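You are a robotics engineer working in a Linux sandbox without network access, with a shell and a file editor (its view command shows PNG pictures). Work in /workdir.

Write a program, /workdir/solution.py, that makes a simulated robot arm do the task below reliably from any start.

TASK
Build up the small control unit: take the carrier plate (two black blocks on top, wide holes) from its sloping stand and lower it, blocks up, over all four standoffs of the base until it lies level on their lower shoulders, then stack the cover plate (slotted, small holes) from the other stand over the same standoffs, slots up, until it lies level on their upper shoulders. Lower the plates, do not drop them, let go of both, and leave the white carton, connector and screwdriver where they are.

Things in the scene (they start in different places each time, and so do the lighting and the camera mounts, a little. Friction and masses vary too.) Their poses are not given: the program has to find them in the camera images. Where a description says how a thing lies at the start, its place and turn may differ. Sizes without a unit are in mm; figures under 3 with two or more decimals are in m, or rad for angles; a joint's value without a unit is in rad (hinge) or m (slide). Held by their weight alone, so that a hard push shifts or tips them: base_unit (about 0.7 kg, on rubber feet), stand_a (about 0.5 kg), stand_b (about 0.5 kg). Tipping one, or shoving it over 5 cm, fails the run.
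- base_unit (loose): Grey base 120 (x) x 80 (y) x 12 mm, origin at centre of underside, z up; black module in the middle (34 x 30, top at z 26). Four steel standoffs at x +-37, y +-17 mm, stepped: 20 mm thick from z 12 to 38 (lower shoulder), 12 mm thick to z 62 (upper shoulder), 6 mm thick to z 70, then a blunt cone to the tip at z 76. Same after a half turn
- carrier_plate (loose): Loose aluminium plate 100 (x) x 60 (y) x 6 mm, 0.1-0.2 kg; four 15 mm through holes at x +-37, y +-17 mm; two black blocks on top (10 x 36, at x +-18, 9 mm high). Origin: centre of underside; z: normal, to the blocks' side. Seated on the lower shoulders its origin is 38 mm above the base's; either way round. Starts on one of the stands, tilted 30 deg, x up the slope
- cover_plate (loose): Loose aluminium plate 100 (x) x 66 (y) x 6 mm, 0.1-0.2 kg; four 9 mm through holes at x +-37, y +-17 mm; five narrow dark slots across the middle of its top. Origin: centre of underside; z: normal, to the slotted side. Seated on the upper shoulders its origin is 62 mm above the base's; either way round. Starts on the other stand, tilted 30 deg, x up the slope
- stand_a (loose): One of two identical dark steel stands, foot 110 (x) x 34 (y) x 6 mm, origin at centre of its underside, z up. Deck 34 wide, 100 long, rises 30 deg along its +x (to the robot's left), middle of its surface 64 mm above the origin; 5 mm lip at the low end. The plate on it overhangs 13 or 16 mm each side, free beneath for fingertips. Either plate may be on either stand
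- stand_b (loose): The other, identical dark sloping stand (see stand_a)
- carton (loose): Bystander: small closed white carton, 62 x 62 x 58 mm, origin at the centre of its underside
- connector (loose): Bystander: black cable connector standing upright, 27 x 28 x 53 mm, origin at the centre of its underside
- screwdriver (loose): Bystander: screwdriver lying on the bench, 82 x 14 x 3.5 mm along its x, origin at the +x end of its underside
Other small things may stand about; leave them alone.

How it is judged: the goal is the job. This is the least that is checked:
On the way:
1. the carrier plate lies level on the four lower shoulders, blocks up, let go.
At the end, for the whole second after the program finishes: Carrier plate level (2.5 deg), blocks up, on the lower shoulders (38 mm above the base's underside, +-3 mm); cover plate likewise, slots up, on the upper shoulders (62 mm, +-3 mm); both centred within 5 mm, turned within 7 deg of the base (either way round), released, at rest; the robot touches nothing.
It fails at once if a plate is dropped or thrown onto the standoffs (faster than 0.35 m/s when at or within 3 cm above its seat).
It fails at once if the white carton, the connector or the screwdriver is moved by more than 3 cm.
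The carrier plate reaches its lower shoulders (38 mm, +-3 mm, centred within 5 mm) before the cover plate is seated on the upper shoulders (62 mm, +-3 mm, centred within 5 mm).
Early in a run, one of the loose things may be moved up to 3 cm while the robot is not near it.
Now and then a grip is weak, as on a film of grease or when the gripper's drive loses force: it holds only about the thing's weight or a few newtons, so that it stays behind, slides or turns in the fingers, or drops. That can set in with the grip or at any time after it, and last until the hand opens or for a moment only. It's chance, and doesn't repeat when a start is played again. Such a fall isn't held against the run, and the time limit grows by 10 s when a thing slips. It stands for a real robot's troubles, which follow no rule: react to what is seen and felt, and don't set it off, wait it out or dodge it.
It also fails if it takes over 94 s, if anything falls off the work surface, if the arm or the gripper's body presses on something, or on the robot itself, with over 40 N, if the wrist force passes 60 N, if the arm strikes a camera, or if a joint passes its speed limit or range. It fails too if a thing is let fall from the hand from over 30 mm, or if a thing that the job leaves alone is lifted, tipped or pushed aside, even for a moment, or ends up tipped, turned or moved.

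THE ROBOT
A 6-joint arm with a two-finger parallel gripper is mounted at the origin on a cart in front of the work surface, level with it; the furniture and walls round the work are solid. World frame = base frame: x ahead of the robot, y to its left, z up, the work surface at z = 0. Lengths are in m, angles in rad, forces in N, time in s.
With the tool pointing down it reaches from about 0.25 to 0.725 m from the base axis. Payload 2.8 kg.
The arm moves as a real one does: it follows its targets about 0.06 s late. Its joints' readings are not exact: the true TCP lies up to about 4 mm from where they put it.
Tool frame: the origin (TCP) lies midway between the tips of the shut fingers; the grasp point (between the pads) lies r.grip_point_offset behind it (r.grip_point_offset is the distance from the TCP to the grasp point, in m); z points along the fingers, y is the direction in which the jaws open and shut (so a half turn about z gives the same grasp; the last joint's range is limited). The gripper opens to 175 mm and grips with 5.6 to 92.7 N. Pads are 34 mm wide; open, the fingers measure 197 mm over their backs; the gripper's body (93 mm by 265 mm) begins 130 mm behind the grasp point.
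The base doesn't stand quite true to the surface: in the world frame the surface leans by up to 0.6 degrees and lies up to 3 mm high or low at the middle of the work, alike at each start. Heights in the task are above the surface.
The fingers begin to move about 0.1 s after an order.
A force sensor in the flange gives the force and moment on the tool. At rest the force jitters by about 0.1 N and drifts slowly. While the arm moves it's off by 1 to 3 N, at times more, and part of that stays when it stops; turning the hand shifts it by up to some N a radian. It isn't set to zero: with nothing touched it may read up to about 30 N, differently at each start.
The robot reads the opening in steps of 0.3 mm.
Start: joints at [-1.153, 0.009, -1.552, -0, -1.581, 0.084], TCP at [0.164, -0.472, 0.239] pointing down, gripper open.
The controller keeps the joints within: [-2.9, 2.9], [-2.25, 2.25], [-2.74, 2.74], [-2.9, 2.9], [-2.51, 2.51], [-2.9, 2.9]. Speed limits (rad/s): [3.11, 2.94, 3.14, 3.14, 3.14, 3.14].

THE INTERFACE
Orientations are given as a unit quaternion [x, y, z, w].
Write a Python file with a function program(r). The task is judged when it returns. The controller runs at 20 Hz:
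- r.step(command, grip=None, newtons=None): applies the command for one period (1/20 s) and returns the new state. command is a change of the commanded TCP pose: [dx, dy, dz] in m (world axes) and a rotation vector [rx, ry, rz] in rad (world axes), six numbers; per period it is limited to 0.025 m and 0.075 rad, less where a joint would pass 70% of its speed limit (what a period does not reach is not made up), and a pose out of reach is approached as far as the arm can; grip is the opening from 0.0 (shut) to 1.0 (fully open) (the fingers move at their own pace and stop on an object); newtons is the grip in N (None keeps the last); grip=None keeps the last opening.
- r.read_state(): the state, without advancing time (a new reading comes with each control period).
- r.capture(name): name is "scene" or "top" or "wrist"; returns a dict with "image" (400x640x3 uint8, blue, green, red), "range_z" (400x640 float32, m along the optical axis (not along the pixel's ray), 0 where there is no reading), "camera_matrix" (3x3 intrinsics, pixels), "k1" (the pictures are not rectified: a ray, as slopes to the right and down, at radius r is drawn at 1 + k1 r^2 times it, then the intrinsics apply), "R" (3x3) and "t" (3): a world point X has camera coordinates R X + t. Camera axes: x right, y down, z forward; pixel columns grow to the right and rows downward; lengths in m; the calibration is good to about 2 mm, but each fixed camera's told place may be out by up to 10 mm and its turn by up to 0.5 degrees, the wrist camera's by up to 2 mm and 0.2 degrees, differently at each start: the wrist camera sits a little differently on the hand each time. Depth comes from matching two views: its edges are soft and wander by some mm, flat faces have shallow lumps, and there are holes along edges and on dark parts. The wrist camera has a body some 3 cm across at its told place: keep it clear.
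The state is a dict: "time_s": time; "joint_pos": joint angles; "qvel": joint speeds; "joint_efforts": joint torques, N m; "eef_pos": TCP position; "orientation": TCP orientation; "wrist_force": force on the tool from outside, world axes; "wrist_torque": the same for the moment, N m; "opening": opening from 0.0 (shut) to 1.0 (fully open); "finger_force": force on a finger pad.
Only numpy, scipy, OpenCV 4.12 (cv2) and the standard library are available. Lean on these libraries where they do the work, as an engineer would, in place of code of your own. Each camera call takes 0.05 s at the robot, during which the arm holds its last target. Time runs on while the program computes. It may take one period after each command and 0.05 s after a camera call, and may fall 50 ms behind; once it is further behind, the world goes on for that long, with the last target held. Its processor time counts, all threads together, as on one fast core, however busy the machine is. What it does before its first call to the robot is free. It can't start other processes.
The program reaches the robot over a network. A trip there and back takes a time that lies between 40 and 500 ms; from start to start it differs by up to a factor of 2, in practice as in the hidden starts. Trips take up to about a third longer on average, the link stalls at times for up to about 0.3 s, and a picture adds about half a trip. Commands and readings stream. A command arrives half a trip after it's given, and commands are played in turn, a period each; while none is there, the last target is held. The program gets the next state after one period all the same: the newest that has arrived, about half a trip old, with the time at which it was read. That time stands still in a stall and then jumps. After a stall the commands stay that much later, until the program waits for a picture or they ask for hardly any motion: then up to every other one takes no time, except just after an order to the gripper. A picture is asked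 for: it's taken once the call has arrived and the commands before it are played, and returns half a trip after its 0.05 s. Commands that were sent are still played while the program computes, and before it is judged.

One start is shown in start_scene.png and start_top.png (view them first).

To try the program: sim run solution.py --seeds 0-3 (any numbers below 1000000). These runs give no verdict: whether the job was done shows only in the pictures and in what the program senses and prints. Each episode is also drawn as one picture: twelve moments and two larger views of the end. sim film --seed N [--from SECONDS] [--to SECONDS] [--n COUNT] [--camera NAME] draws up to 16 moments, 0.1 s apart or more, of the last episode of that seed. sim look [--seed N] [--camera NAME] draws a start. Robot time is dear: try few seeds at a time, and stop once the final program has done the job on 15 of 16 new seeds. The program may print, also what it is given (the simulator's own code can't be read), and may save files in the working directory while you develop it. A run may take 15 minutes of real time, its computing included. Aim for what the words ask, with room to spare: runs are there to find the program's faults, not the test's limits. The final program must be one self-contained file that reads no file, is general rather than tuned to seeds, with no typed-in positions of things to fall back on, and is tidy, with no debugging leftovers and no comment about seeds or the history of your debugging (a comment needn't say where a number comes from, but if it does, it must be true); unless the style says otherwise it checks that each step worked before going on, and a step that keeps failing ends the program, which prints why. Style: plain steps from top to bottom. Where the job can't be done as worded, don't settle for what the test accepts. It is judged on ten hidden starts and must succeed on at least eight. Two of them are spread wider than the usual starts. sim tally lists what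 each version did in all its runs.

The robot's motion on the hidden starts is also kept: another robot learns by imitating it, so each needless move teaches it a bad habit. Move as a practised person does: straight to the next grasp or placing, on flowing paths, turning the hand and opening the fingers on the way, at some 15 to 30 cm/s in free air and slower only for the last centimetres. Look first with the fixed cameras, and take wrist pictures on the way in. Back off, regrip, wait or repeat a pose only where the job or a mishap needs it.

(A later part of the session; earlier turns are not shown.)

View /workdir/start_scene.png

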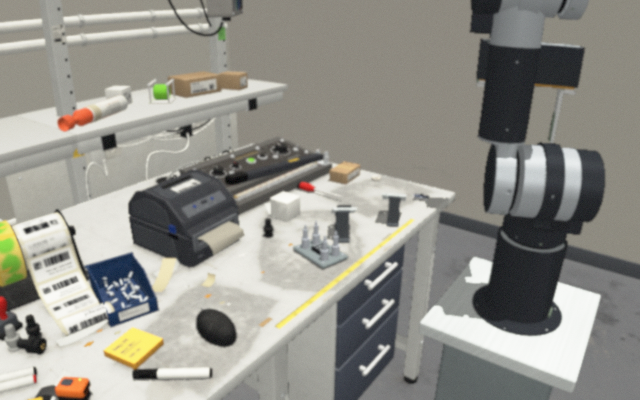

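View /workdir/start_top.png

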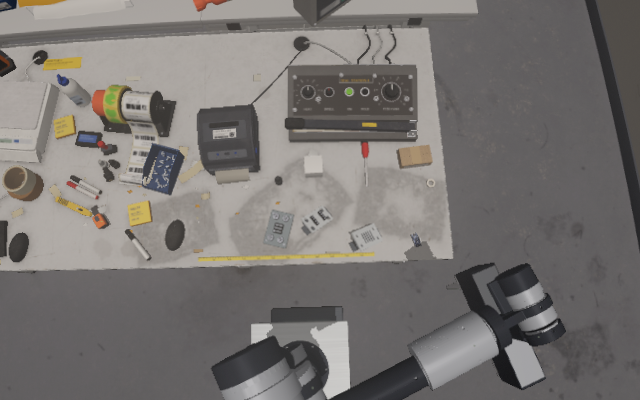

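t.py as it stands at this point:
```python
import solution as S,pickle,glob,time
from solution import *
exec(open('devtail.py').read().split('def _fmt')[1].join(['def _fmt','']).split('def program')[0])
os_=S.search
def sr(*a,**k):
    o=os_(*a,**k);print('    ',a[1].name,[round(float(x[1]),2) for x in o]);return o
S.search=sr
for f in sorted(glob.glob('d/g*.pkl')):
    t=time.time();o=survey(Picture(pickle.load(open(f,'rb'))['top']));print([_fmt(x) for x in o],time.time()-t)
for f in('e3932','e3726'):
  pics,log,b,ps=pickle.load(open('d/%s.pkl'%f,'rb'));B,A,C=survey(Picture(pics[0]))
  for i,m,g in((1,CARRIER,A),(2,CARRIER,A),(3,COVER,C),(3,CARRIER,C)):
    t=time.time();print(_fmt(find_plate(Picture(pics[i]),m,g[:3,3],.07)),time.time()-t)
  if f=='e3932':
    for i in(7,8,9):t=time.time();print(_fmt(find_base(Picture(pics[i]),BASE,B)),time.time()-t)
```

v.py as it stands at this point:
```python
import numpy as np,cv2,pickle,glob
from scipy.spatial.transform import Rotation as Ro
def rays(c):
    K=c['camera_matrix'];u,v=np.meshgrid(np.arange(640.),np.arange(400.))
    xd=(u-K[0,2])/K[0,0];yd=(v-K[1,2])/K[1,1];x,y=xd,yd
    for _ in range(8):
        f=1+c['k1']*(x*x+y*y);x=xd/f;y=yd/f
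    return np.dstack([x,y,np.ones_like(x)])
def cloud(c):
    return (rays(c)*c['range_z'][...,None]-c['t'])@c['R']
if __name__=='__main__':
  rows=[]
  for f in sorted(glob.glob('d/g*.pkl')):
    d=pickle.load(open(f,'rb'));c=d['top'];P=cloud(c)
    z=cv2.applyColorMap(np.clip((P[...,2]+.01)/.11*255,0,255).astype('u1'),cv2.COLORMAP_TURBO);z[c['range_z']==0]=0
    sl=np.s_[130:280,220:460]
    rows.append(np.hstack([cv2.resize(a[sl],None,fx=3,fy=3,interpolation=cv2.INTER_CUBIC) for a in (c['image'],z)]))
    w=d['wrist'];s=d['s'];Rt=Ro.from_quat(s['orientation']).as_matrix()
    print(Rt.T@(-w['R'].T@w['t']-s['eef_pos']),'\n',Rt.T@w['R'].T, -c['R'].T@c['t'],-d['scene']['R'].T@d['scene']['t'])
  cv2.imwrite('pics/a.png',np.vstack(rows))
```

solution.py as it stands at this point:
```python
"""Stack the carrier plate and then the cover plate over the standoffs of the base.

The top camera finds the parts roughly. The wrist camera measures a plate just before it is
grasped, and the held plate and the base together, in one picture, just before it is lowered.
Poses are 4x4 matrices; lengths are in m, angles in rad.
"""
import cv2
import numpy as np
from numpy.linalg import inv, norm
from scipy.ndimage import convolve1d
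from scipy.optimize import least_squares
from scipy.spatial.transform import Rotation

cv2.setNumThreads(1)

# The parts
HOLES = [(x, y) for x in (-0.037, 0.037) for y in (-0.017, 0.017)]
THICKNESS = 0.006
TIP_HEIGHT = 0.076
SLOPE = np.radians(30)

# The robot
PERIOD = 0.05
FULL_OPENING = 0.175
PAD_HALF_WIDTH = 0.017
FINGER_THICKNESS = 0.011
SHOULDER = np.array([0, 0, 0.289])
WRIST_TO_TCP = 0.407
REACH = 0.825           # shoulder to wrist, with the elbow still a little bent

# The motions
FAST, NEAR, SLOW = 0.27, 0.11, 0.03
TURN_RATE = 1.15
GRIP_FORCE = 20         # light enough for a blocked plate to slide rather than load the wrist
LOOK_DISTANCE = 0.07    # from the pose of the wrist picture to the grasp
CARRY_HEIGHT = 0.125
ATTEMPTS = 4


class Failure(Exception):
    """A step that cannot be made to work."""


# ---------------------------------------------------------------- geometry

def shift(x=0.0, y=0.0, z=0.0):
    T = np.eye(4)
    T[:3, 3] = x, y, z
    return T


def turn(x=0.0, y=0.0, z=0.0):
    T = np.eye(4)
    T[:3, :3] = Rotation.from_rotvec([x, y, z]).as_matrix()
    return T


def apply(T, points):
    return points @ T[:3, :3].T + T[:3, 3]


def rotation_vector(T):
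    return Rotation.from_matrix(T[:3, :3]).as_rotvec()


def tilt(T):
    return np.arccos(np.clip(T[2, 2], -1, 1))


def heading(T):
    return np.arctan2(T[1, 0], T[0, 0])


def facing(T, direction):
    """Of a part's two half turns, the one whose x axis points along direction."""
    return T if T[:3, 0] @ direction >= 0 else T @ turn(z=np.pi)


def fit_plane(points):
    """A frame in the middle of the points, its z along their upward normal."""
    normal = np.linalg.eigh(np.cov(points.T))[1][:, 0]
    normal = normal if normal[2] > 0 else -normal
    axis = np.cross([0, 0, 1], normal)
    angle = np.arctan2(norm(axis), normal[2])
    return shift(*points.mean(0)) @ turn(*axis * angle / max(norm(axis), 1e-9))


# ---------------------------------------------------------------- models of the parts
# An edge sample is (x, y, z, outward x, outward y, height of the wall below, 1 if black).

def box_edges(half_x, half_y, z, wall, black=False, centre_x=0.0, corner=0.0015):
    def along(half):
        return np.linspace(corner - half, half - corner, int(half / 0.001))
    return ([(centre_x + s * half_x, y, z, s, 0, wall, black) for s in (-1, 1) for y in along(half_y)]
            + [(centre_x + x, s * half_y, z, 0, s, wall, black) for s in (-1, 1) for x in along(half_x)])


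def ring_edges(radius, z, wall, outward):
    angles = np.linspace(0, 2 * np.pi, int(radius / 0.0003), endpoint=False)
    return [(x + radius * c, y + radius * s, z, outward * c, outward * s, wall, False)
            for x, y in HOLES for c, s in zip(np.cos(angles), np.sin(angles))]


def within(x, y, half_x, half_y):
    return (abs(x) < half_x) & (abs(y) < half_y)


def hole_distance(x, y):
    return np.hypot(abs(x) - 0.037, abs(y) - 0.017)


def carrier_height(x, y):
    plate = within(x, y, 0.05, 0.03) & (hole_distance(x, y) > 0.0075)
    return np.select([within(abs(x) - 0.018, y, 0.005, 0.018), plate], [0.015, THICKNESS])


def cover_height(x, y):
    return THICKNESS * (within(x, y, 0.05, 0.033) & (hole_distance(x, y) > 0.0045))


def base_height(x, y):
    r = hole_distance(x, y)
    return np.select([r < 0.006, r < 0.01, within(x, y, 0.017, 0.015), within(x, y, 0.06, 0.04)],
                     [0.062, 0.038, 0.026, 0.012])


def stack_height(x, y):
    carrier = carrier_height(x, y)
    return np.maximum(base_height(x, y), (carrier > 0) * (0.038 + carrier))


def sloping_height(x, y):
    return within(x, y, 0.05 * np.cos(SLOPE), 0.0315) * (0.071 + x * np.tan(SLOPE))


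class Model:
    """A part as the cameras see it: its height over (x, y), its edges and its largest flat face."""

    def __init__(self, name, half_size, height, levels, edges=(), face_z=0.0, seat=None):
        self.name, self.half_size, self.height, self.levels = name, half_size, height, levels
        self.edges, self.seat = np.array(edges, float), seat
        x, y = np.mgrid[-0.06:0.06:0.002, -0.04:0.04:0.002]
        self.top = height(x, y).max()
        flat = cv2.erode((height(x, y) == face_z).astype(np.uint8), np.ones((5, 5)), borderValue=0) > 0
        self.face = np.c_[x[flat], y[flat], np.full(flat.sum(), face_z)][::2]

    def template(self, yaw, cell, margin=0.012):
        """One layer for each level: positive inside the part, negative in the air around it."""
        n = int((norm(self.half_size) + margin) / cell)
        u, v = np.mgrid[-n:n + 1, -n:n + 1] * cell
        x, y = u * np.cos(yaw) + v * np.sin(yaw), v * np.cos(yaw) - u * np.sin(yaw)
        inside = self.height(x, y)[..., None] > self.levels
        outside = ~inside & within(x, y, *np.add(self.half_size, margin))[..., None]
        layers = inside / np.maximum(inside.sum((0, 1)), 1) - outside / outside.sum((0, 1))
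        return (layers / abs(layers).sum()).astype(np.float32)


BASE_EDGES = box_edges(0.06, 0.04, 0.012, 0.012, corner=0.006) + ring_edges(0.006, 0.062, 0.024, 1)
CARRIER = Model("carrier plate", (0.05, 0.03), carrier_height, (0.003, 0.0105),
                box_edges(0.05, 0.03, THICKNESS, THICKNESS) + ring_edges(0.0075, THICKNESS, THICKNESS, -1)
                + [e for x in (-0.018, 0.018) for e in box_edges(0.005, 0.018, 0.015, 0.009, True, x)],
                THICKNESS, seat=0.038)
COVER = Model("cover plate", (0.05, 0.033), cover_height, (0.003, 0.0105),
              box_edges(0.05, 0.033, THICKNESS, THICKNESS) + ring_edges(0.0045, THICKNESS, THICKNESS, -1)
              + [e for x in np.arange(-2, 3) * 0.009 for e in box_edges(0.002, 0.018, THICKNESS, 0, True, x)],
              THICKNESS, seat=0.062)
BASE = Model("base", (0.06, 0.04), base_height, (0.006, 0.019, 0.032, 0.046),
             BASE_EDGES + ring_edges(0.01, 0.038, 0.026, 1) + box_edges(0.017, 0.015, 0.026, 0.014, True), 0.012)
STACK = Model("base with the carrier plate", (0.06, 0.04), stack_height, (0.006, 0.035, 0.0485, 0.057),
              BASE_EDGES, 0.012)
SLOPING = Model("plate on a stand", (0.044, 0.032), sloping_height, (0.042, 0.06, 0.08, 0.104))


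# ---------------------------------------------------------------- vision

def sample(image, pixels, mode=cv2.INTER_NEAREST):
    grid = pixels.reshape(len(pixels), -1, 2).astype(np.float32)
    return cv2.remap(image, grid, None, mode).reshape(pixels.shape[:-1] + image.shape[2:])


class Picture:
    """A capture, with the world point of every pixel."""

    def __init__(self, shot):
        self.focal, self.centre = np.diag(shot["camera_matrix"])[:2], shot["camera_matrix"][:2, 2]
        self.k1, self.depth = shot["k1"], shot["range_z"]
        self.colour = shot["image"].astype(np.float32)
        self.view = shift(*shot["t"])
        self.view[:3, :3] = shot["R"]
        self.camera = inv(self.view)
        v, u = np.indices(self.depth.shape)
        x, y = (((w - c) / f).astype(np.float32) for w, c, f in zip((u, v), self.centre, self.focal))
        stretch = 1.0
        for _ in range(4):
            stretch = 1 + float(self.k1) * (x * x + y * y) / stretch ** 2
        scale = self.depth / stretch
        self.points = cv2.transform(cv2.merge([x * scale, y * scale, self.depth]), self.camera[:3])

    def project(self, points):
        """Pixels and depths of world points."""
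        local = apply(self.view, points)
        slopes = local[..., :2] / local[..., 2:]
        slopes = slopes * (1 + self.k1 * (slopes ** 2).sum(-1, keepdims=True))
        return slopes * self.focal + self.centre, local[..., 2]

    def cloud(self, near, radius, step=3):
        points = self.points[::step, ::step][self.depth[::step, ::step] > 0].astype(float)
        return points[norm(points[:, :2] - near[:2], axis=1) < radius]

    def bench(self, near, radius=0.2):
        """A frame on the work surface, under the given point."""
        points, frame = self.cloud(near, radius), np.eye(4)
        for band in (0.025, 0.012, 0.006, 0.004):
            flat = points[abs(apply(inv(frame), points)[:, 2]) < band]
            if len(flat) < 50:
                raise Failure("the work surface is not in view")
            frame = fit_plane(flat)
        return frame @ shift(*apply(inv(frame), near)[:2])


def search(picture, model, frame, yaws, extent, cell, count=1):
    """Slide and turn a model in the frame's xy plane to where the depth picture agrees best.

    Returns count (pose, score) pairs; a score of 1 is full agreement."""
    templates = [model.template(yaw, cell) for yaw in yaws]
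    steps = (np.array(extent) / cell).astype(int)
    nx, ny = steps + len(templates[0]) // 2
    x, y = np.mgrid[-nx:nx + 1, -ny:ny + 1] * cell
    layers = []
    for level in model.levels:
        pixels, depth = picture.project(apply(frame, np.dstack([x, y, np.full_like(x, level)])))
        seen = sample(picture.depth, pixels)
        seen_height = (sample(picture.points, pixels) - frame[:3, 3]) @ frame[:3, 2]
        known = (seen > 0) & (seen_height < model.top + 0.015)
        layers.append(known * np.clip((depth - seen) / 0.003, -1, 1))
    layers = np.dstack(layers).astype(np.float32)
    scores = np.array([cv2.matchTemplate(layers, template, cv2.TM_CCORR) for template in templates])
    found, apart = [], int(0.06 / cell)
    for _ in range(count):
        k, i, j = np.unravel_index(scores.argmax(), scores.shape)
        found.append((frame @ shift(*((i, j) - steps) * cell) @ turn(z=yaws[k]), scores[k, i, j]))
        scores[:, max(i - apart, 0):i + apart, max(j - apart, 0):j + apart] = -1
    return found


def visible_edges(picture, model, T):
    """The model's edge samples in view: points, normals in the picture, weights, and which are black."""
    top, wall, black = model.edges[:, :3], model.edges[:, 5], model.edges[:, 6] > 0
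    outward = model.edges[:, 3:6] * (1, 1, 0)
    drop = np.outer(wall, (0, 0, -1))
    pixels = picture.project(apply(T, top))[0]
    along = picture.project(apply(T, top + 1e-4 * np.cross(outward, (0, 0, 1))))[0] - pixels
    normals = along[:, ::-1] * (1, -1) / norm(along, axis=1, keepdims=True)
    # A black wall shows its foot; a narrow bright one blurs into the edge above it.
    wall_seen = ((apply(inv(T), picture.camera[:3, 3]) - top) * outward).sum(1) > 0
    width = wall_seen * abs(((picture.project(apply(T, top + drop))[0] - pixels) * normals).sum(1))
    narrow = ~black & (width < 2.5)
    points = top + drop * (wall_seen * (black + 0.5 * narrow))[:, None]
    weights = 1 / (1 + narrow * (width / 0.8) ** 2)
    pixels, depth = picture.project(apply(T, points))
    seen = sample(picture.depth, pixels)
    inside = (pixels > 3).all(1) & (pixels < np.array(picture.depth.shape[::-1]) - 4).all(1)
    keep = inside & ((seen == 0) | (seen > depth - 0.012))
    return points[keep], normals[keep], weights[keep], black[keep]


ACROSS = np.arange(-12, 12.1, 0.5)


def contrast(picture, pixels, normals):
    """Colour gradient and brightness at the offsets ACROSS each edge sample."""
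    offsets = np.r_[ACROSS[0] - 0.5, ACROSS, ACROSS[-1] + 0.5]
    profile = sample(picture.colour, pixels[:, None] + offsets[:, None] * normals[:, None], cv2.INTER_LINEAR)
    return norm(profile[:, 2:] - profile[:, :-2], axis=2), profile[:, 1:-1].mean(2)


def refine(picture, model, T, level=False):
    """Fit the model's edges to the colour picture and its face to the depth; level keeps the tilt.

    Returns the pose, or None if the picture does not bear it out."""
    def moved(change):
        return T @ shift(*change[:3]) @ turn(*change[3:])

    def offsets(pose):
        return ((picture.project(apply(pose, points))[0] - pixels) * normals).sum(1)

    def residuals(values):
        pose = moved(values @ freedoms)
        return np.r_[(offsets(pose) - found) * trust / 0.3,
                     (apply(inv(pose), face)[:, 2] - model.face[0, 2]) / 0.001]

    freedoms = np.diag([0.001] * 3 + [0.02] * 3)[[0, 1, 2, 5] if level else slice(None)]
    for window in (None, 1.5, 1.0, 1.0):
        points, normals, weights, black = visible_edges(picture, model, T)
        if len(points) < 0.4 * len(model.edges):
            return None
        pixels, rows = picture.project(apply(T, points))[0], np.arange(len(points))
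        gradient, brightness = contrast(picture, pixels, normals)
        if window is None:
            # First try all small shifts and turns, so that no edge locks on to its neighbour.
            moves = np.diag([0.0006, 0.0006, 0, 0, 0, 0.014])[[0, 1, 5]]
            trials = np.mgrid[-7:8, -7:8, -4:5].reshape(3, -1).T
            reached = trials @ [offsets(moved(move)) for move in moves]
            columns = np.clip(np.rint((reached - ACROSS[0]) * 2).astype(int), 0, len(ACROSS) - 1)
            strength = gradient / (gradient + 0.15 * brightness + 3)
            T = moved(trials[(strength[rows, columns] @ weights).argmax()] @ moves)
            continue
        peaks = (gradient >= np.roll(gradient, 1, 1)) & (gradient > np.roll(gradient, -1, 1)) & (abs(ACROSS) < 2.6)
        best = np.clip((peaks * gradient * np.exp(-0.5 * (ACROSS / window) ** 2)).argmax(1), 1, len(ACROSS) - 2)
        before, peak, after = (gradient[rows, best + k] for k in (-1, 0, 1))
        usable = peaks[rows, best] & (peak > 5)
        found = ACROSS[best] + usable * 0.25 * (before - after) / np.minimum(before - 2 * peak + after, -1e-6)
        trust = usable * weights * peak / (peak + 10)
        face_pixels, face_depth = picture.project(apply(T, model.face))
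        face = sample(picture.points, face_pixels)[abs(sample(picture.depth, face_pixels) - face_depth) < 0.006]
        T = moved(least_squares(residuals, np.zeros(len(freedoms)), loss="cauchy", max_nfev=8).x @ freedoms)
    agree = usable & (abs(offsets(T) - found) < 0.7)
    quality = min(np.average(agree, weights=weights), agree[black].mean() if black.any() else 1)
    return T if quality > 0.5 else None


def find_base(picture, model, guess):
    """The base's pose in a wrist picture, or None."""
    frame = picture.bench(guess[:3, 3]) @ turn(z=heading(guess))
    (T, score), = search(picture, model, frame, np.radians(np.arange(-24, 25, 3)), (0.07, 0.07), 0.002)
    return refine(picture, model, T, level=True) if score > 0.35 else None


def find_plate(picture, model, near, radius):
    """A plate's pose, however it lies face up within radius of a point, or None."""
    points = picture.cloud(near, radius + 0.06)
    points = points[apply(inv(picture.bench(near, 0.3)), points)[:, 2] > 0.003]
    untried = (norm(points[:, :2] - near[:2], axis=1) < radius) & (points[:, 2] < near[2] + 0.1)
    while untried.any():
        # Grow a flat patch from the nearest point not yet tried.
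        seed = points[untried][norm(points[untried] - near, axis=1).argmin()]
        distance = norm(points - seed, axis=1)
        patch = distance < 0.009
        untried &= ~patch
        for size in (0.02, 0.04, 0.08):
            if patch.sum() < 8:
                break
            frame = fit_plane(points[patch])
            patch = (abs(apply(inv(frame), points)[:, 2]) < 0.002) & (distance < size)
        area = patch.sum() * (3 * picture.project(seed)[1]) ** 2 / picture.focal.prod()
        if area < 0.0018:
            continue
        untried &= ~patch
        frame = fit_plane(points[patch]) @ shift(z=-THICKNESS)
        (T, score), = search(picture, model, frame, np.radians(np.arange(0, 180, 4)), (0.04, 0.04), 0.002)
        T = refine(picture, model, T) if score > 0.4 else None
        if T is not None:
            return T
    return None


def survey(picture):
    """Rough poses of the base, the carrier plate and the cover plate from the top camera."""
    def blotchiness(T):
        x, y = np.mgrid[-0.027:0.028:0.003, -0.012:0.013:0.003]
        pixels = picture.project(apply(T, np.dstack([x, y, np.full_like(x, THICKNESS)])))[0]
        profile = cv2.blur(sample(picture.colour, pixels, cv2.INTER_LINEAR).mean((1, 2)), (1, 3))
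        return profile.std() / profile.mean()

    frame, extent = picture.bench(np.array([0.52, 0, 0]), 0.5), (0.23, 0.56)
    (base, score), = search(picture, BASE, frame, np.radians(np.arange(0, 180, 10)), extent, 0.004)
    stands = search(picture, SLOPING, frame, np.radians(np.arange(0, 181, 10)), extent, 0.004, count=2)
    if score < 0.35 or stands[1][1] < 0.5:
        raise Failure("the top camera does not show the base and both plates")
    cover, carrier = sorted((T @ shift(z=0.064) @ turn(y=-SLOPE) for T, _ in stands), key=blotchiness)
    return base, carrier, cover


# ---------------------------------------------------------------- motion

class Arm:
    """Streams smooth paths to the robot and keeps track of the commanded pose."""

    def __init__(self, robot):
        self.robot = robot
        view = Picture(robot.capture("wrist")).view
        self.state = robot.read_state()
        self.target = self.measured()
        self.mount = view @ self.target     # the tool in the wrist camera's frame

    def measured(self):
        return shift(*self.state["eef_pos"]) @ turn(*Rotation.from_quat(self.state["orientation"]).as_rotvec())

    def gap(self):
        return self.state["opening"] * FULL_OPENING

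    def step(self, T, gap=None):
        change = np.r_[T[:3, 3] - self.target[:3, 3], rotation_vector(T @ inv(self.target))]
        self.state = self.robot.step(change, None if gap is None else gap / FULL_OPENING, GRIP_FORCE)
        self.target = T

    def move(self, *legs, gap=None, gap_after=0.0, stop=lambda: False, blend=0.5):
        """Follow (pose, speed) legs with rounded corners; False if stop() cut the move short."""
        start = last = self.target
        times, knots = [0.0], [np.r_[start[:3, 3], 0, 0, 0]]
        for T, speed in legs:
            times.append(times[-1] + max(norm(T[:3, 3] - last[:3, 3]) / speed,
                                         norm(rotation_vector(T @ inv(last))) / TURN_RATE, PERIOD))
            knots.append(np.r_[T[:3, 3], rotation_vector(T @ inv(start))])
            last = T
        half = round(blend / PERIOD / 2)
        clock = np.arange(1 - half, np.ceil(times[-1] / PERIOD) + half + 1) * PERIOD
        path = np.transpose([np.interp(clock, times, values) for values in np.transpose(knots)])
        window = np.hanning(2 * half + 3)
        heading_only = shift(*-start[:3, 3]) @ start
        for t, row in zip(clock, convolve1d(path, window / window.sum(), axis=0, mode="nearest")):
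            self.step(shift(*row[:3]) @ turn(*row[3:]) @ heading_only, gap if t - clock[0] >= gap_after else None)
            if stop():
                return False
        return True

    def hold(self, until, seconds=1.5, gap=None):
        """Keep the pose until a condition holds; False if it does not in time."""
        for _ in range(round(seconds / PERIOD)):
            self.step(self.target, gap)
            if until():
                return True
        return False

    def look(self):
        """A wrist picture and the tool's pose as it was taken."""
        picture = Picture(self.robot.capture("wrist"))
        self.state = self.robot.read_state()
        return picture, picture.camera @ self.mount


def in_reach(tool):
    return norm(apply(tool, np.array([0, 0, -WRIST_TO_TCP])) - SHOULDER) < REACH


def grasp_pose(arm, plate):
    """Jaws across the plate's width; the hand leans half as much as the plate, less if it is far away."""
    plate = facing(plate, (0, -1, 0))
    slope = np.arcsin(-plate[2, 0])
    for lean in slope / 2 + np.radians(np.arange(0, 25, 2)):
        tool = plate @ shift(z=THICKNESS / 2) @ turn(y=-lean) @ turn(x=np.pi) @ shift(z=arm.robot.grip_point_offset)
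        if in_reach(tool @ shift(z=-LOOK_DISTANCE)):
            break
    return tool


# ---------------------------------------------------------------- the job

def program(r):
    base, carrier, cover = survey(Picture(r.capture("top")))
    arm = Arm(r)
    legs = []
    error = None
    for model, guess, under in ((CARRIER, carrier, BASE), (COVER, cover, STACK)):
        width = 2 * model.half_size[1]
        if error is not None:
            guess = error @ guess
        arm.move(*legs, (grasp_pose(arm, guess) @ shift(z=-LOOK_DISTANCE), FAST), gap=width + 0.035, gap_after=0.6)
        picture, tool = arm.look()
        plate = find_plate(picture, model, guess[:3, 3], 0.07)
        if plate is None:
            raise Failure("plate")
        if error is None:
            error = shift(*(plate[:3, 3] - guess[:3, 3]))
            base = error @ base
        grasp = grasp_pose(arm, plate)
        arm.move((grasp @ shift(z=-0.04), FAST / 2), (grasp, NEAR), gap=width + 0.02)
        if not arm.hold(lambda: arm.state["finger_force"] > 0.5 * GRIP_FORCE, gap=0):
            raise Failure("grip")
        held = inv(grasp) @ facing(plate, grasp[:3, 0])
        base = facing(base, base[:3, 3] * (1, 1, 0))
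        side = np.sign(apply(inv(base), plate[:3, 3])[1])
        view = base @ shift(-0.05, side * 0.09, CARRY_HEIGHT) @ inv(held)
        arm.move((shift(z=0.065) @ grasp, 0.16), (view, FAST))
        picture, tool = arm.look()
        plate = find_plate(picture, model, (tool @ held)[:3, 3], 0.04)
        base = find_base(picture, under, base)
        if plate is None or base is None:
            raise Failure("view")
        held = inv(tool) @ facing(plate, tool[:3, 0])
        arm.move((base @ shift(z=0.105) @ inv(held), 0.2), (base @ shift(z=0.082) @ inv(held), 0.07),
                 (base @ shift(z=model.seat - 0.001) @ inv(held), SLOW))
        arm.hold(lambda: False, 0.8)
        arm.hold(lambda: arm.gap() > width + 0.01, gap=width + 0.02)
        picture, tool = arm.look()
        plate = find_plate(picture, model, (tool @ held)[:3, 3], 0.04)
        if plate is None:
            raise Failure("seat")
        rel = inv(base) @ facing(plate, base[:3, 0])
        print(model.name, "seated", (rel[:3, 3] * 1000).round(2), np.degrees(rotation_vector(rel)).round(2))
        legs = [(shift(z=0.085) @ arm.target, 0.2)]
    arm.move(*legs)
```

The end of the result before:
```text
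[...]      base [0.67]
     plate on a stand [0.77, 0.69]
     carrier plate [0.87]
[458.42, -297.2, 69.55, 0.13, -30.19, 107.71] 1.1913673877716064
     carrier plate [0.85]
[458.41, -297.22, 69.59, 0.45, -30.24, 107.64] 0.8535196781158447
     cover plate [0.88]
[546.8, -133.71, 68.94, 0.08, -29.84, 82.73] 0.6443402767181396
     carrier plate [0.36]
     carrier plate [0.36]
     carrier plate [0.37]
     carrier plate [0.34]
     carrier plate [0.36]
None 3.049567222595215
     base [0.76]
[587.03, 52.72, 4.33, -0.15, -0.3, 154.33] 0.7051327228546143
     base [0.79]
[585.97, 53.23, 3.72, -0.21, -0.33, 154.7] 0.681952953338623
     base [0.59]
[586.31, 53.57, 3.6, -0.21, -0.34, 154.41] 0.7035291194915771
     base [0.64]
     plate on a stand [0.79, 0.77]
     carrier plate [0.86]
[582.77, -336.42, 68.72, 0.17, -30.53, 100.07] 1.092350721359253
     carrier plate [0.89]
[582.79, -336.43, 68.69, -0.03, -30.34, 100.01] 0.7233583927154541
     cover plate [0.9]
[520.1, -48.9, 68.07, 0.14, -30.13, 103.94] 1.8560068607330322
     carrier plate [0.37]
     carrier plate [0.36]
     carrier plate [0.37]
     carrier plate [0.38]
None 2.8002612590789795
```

```bash
cd /workdir; python3 - <<'E'
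s=open('solution.py').read()
s=s.replace('''    layers = np.dstack(layers).astype(np.float32)
    scores = np.array([cv2.matchTemplate(layers, template, cv2.TM_CCORR) for template in templates])
''','''    size = [fft.next_fast_len(n, real=True) for n in x.shape]
    product = fft.rfft2(np.float32(layers), size) * fft.rfft2(templates, size).conj()
    scores = fft.irfft2(product.sum(1), size)[:, :2 * steps[0] + 1, :2 * steps[1] + 1]
''').replace('''    templates = [model.template(yaw, cell) for yaw in yaws]
''','''    templates = np.array([model.template(yaw, cell) for yaw in yaws])
''').replace("steps + len(templates[0]) // 2","steps + templates.shape[-1] // 2").replace("from scipy.ndimage","from scipy import fft\nfrom scipy.ndimage")
s=s.replace('''        inside = self.height(x, y)[..., None] > self.levels
        outside = ~inside & within(x, y, *np.add(self.half_size, margin))[..., None]
        layers = inside / np.maximum(inside.sum((0, 1)), 1) - outside / outside.sum((0, 1))
''','''        height, region = self.height(x, y), within(x, y, *np.add(self.half_size, margin))
        parts = [(height > level, (height < level) & region) for level in self.levels]
        layers = np.array([inside / max(inside.sum(), 1) - air / air.sum() for inside, air in parts])
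''')
open('solution.py','w').write(s)
E
cat > dv.py <<'E'
import solution as S,pickle,glob,time,sys
from solution import *
np.set_printoptions(precision=2,suppress=True,linewidth=190)
def fmt(T): return None if T is None else np.r_[T[:3,3]*1e3,Rotation.from_matrix(T[:3,:3]).as_euler('xyz',degrees=True)]
def draw(pic,m,T,Z=5):
    P=visible_edges(pic,m,T)[0];uv=pic.project(apply(T,P))[0];c=np.clip(pic.project(T[:3,3]+[0,0,.01])[0].astype(int)-[65,80],0,[510,240])
    im=cv2.resize(pic.colour[c[1]:c[1]+160,c[0]:c[0]+130].astype('u1'),None,fx=Z,fy=Z,interpolation=cv2.INTER_CUBIC)
    for p in uv: cv2.circle(im,tuple(np.rint((p-c+.5)*Z-.5).astype(int)),1,(0,0,255),-1)
    return im
def grid(ims,n=3):
    while len(ims)%n:ims.append(ims[0]*0)
    cv2.imwrite('pics/a.png',np.vstack([np.hstack(ims[i:i+n]) for i in range(0,len(ims),n)]))
E
cat > t.py <<'E'
from dv import *
import cProfile,pstats
pics,log,b,ps=pickle.load(open('d/e3932.pkl','rb'))
pr=cProfile.Profile();pr.enable()
t=time.time();B,A,C=survey(Picture(pics[0]));print(time.time()-t)
ims=[]
for i in(7,8,9):t=time.time();p=Picture(pics[i]);T=find_base(p,BASE,B);print(fmt(T),time.time()-t);ims.append(draw(p,BASE,T))
t=time.time();find_plate(Picture(pics[1]),CARRIER,A[:3,3],.07);print(time.time()-t)
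pr.disable();pstats.Stats(pr).sort_stats('tottime').print_stats(10)
grid(ims)
E
python3 t.py | cut -c1-150; cat solution.py devtail.py > dev.py; sim run dev.py --seeds 0-2
```

View /workdir/pics/a.png

```text
2.796386480331421
[587.03  52.72   4.33  -0.15  -0.3  154.33] 0.23938918113708496
[585.97  53.23   3.72  -0.21  -0.33 154.7 ] 0.14485955238342285
[586.31  53.57   3.6   -0.21  -0.34 154.41] 0.14261722564697266
0.17621159553527832
         83833 function calls (83673 primitive calls) in 3.535 seconds

   Ordered by: internal time
   List reduced from 407 to 10 due to restriction <10>

   ncalls  tottime  percall  cumtime  percall filename:lineno(function)
       74    0.959    0.013    0.959    0.013 {method 'conj' of 'numpy.ndarray' objects}
       12    0.304    0.025    0.304    0.025 {built-in method scipy.fft._pocketfft.pypocketfft.r2c}
     1486    0.094    0.000    0.094    0.000 /workdir/solution.py:59(apply)
     2818    0.091    0.000    0.091    0.000 {method 'reduce' of 'numpy.ufunc' objects}
      531    0.069    0.000    0.134    0.000 /workdir/solution.py:200(project)
        4    0.063    0.016    0.362    0.091 /workdir/solution.py:279(refine)
        6    0.050    0.008    2.981    0.497 /workdir/solution.py:222(search)
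        6    0.039    0.007    0.039    0.007 {built-in method scipy.fft._pocketfft.pypocketfft.c2r}
      133    0.031    0.000    0.101    0.001 /workdir/solution.py:148(template)


seed 0: ran (23.27 s, 0.45 s of it while the program computed)
  peaks (forces smoothed over 0.04 s; joint_speed as a share of its limit): {'wrist_N': 6.6, 'joint_speed': 0.26}
  printed:
      2.7 pic 2 find_plate carrier plate [458.19, -297.09, 69.08, 0.03, -30.26, 107.73]
      6.6 pic 3 find_plate carrier plate [510.03, 7.79, 128.03, -0.34, -1.27, 160.31]
      6.6 pic 3 find_base base [586.26, 53.28, 3.59, 0.22, 0.33, -25.44]
      10.9 pic 4 find_plate carrier plate [586.44, 52.82, 41.19, -0.34, -0.97, 154.42]
    carrier plate seated [ 0.15 -0.2  37.6 ] [ 0.12  0.64 -0.14]
      13.3 pic 5 find_plate cover plate [546.51, -133.4, 68.32, -0.08, -29.95, 82.84]
      17.3 pic 6 find_plate cover plate [503.0, -7.68, 129.73, -0.03, -0.4, 154.54]
      17.3 pic 6 find_base base with the carrier plate [586.73, 54.52, 2.39, 0.23, 0.3, -24.93]
      20.9 pic 7 find_plate cover plate [587.91, 53.79, 65.21, -0.03, -0.36, 155.05]
    cover plate seated [ 1.06  0.09 62.83] [-0.2   0.05 -0.03]
    tag 53084
seed 1: ran (19.94 s, 0.47 s of it while the program computed)
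  peaks (forces smoothed over 0.04 s; joint_speed as a share of its limit): {'wrist_N': 3.3, 'joint_speed': 0.32}
  printed:
      2.9 pic 2 find_plate carrier plate [582.95, -336.41, 67.94, -0.25, -30.01, 100.07]
      7.1 pic 3 find_plate carrier plate [542.63, 106.85, 134.15, 0.02, 0.23, 20.06]
      7.1 pic 3 find_base base [585.48, 196.19, 2.92, 0.32, 0.19, 22.87]
      11.4 pic 4 find_plate carrier plate [585.88, 195.76, 40.74, 0.13, 0.78, 22.89]
    carrier plate seated [ 0.07 -0.34 37.83] [-0.19  0.59  0.02]
      14.2 pic 5 find_plate cover plate [519.85, -48.79, 67.53, -0.05, -30.05, 104.08]
      18.5 pic 6 find_plate cover plate [574.58, 94.78, 128.93, 0.13, 0.31, 22.92]
      18.5 pic 6 find_base base with the carrier plate None
    Traceback (most recent call last):
      File "/workdir/dev.py", line 515, in program
        try:_program(R)
            ~~~~~~~~^^^
      File "/workdir/dev.py", line 481, in program
        raise Failure("view")
    program.Failure: view
    
    tag 21860
seed 2: ran (24.47 s, 0.43 s of it while the program computed)
  peaks (forces smoothed over 0.04 s; joint_speed as a share of its limit): {'wrist_N': 7.0, 'joint_speed': 0.39}
  printed:
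      2.9 pic 2 find_plate carrier plate [554.07, -341.99, 67.31, 0.19, -30.04, 114.14]
      7.6 pic 3 find_plate carrier plate [408.67, 154.62, 132.94, -0.22, -0.4, 160.08]
      7.6 pic 3 find_base base [502.54, 228.16, 1.34, 0.12, 0.38, -21.71]
      12.0 pic 4 find_plate carrier plate [503.34, 227.87, 39.8, -0.3, -0.72, 158.33]
    carrier plate seated [ 0.59  0.11 38.47] [0.18 0.34 0.04]
      14.6 pic 5 find_plate cover plate [547.5, -141.53, 66.72, 0.31, -29.92, 94.3]
      18.6 pic 6 find_plate cover plate [422.75, 161.98, 124.69, -0.07, -0.93, 158.31]
      18.6 pic 6 find_base base with the carrier plate [502.75, 229.2, 1.67, 0.11, 0.4, -22.31]
      22.1 pic 7 find_plate cover plate [503.44, 228.64, 63.72, -0.06, -0.47, 157.63]
    cover plate seated [ 0.43 -0.14 62.06] [-0.04  0.07 -0.06]
    tag 1822
seed 0 drawn, picture: /workdir/pics/film_9_0.png
seed 1 drawn, picture: /workdir/pics/film_9_1.png
seed 2 drawn, picture: /workdir/pics/film_9_2.png
3 run
```

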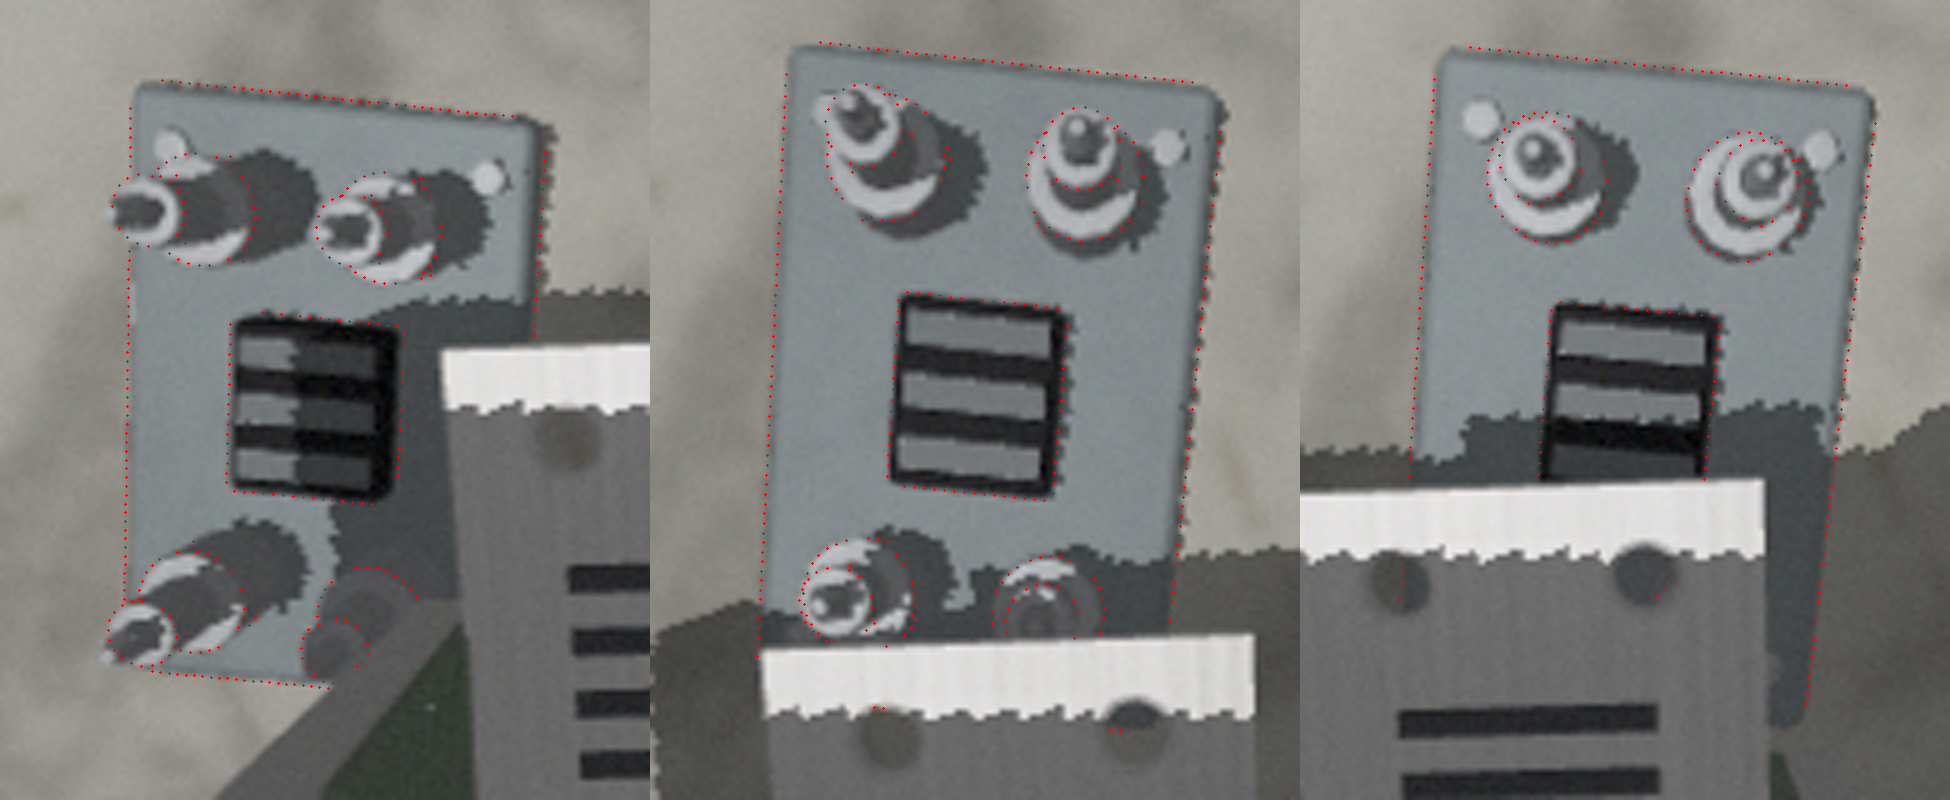

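```bash
cd /workdir; python3 - <<'E'
s=open('solution.py').read()
s=s.replace('''    product = fft.rfft2(np.float32(layers), size) * fft.rfft2(templates, size).conj()
    scores = fft.irfft2(product.sum(1), size)[:, :2 * steps[0] + 1, :2 * steps[1] + 1]
''','''    spectrum = fft.rfft2(np.float32(layers), size)
    scores = np.array([fft.irfft2((spectrum * fft.rfft2(template, size).conj()).sum(0), size)
                       [:2 * steps[0] + 1, :2 * steps[1] + 1] for template in templates])
''')
open('solution.py','w').write(s)
E
cat > t.py <<'E'
from dv import *
ims=[];im2=[]
for tag in(53084,21860,1822):
    pics,log,calls=pickle.load(open('d/r%d.pkl'%tag,'rb'))
    B=[c for c in calls if c[0]=='find_base'][0][-1]
    ims.append(draw(Picture(pics[3]),BASE,B));im2.append(draw(Picture(pics[6]),STACK,B))
    s=pics[1]['s'];p=s['eef_pos']+np.cumsum([l[0][:3] for l in log],0)
    if tag==21860:continue
    for k in range(pics[3]['i']-2,pics[4]['i'],3):
        st=log[k][2];print(round(st['time_s'],2),p[k]*1e3,(st['eef_pos']-p[k])*1e3,st['wrist_force'],round(st['opening']*175,1),round(st['finger_force'],1))
    print()
grid(ims+im2)
E
python3 t.py
```

View /workdir/pics/a.png

```text
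6.28 [511.74   6.29 121.42] [-2.65 -7.71  3.3 ] [ -2.57   6.27 -11.66] 59.9 20.0
6.78 [512.3    6.74 121.3 ] [-0.14 -0.13  2.05] [ -1.49   4.36 -11.82] 59.9 20.0
6.91 [519.15  10.86 119.78] [-7.02 -4.54  2.97] [ -1.77   4.93 -11.17] 59.9 20.0
7.08 [537.55  21.94 115.68] [-22.32 -15.19   4.01] [ -2.82   3.23 -11.12] 59.9 20.0
7.22 [561.76  36.52 110.09] [-31.46 -20.89   7.4 ] [ -2.29   3.59 -11.6 ] 59.9 20.0
7.36 [580.44  47.79 103.2 ] [-29.27 -19.33   9.59] [ -0.53   4.48 -10.71] 59.9 20.0
7.52 [587.62  52.17  94.15] [-13.07  -9.01  10.68] [  0.41   5.28 -11.83] 59.9 20.0
7.67 [588.24  52.62  84.92] [-1.94 -2.03 10.54] [ -0.77   5.33 -12.14] 59.9 20.0
7.82 [588.21  52.66  78.2 ] [ 1.6  -0.47 11.48] [  0.14   5.03 -11.47] 59.9 20.0
7.97 [588.2   52.68  73.39] [ 0.79 -0.62  8.45] [ -1.38   4.19 -11.96] 59.9 20.0
8.12 [588.18  52.71  68.89] [ 0.42 -0.53  7.58] [ -0.9    4.89 -11.4 ] 59.9 20.0
8.28 [588.16  52.74  64.39] [ 0.4  -0.36  7.17] [ -0.62   4.59 -11.46] 59.9 20.0
8.42 [588.15  52.76  59.89] [ 0.23 -0.36  7.16] [ -1.21   4.52 -11.3 ] 59.9 20.0
8.57 [588.13  52.79  55.39] [ 0.17 -0.35  6.78] [ -0.61   4.42 -12.22] 59.9 20.0
8.72 [588.12  52.82  50.89] [ 0.13 -0.34  6.98] [ -0.48   4.34 -10.99] 59.9 20.0
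8.86 [588.1   52.84  46.39] [ 0.14 -0.36  7.22] [ -1.     4.64 -12.19] 59.9 20.0
9.03 [588.08  52.87  41.93] [ 0.14 -0.33  6.7 ] [ -1.16   4.01 -11.22] 59.9 20.0
9.18 [588.07  52.89  38.29] [ 0.11 -0.33  5.81] [ -0.65   4.59 -11.45] 59.9 20.0
9.32 [588.07  52.9   36.62] [ 0.04 -0.34  3.31] [ -0.3    4.81 -11.71] 59.9 20.0
9.45 [588.07  52.9   36.39] [-0.03 -0.36  1.28] [ -0.84   4.61 -11.83] 59.9 20.0
9.62 [588.07  52.9   36.39] [ 0.18 -0.32  0.7 ] [ -0.59   4.4  -10.75] 59.9 20.0
9.75 [588.07  52.9   36.39] [ 0.2  -0.32  0.71] [ -0.98   4.05 -11.02] 59.9 20.0
9.92 [588.07  52.9   36.39] [ 0.18 -0.32  0.7 ] [ -0.86   4.2  -10.99] 59.9 20.0
10.07 [588.07  52.9   36.39] [ 0.19 -0.31  0.7 ] [ -1.02   4.11 -10.82] 59.9 20.0
10.22 [588.07  52.9   36.39] [ 0.2  -0.31  0.71] [ -0.87   4.3  -10.85] 59.9 20.0
10.38 [588.07  52.9   36.39] [ 0.19 -0.33  0.71] [ -0.74   4.18 -10.81] 59.9 20.0
10.52 [588.07  52.9   36.39] [ 0.2  -0.31  0.72] [ -0.84   4.27 -10.98] 59.9 20.0

7.3 [411.42 153.36 122.2 ] [ 0.84 -4.47  3.5 ] [-0.39  0.33 -8.77] 59.9 20.0
7.79 [411.91 153.78 122.08] [-0.49 -0.49  1.21] [-0.54 -0.76 -9.58] 59.9 20.0
7.93 [418.21 158.69 120.54] [-6.63 -5.55  2.27] [-0.67 -1.48 -8.98] 59.9 20.0
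8.08 [435.14 171.89 116.42] [-20.73 -16.73   4.06] [-2.17 -1.46 -8.53] 59.9 20.0
8.24 [457.89 189.61 110.88] [-27.13 -22.6    6.95] [-1.4  -1.05 -9.28] 59.9 20.0
8.38 [480.72 207.4  105.13] [-28.9  -25.07   6.91] [ 0.1  -1.   -9.09] 59.9 20.0
8.53 [498.26 221.09  98.29] [-23.18 -21.34   7.3 ] [ 1.43 -0.41 -8.97] 59.9 20.0
8.69 [505.3  226.64  89.3 ] [ -9.36 -10.82   9.  ] [ 1.09 -1.01 -9.69] 59.9 20.0
8.84 [505.98 227.25  80.01] [-0.93 -4.01  9.44] [-0.2  -0.94 -8.37] 59.9 20.0
8.99 [505.94 227.28  73.17] [ 1.68 -0.64 10.17] [-0.77 -0.78 -7.87] 59.9 20.0
9.14 [505.92 227.3   68.33] [ 0.71 -0.32  7.67] [-0.04 -2.27 -9.67] 59.9 20.0
9.28 [505.89 227.32  63.83] [ 0.36 -0.26  6.78] [ 0.04 -1.57 -9.34] 59.9 20.0
9.44 [505.87 227.34  59.33] [ 0.31 -0.21  6.3 ] [ 0.27 -1.22 -8.73] 59.9 20.0
9.59 [505.84 227.36  54.83] [ 0.19 -0.3   6.08] [-0.5  -1.47 -9.16] 59.9 20.0
9.74 [505.82 227.38  50.33] [ 0.14 -0.31  6.  ] [ 0.53 -1.09 -9.69] 59.9 20.0
9.89 [505.79 227.4   45.83] [ 0.28 -0.28  8.39] [-0.31 -1.11 -9.26] 59.9 20.0
10.04 [505.77 227.42  41.33] [ 0.24 -0.3   8.4 ] [-0.52 -0.47 -8.47] 59.9 20.0
10.19 [505.74 227.44  36.86] [ 0.08 -0.43  8.06] [-0.67 -1.62 -9.28] 59.9 20.0
10.33 [505.72 227.45  33.15] [ 0.13 -0.42  7.57] [ 0.12 -1.19 -9.42] 59.9 20.0
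10.49 [505.72 227.46  31.4 ] [ 0.08 -0.4   4.71] [-0.91 -1.32 -9.53] 59.9 20.0
10.64 [505.71 227.46  31.14] [-0.02 -0.47  1.66] [ 0.16 -0.96 -9.8 ] 59.9 20.0
10.79 [505.71 227.46  31.14] [ 0.57 -0.14  1.25] [-0.34 -1.61 -3.99] 59.9 20.0
10.93 [505.71 227.46  31.14] [ 0.62 -0.08  1.25] [-0.53 -1.58 -3.6 ] 59.9 20.0
11.08 [505.71 227.46  31.14] [ 0.61 -0.06  1.21] [-0.72 -1.62 -0.77] 59.9 20.0
11.24 [505.71 227.46  31.14] [ 0.61 -0.05  1.22] [-0.87 -1.67 -0.41] 59.9 20.0
11.39 [505.71 227.46  31.14] [ 0.63 -0.05  1.21] [-0.98 -1.68 -0.5 ] 59.9 20.0
11.54 [505.71 227.46  31.14] [ 0.62 -0.05  1.23] [-0.85 -1.63 -0.41] 59.9 20.0
11.69 [505.71 227.46  31.14] [ 0.49 -0.14  1.03] [-0.28 -1.65 -7.51] 62.8 0.0
```

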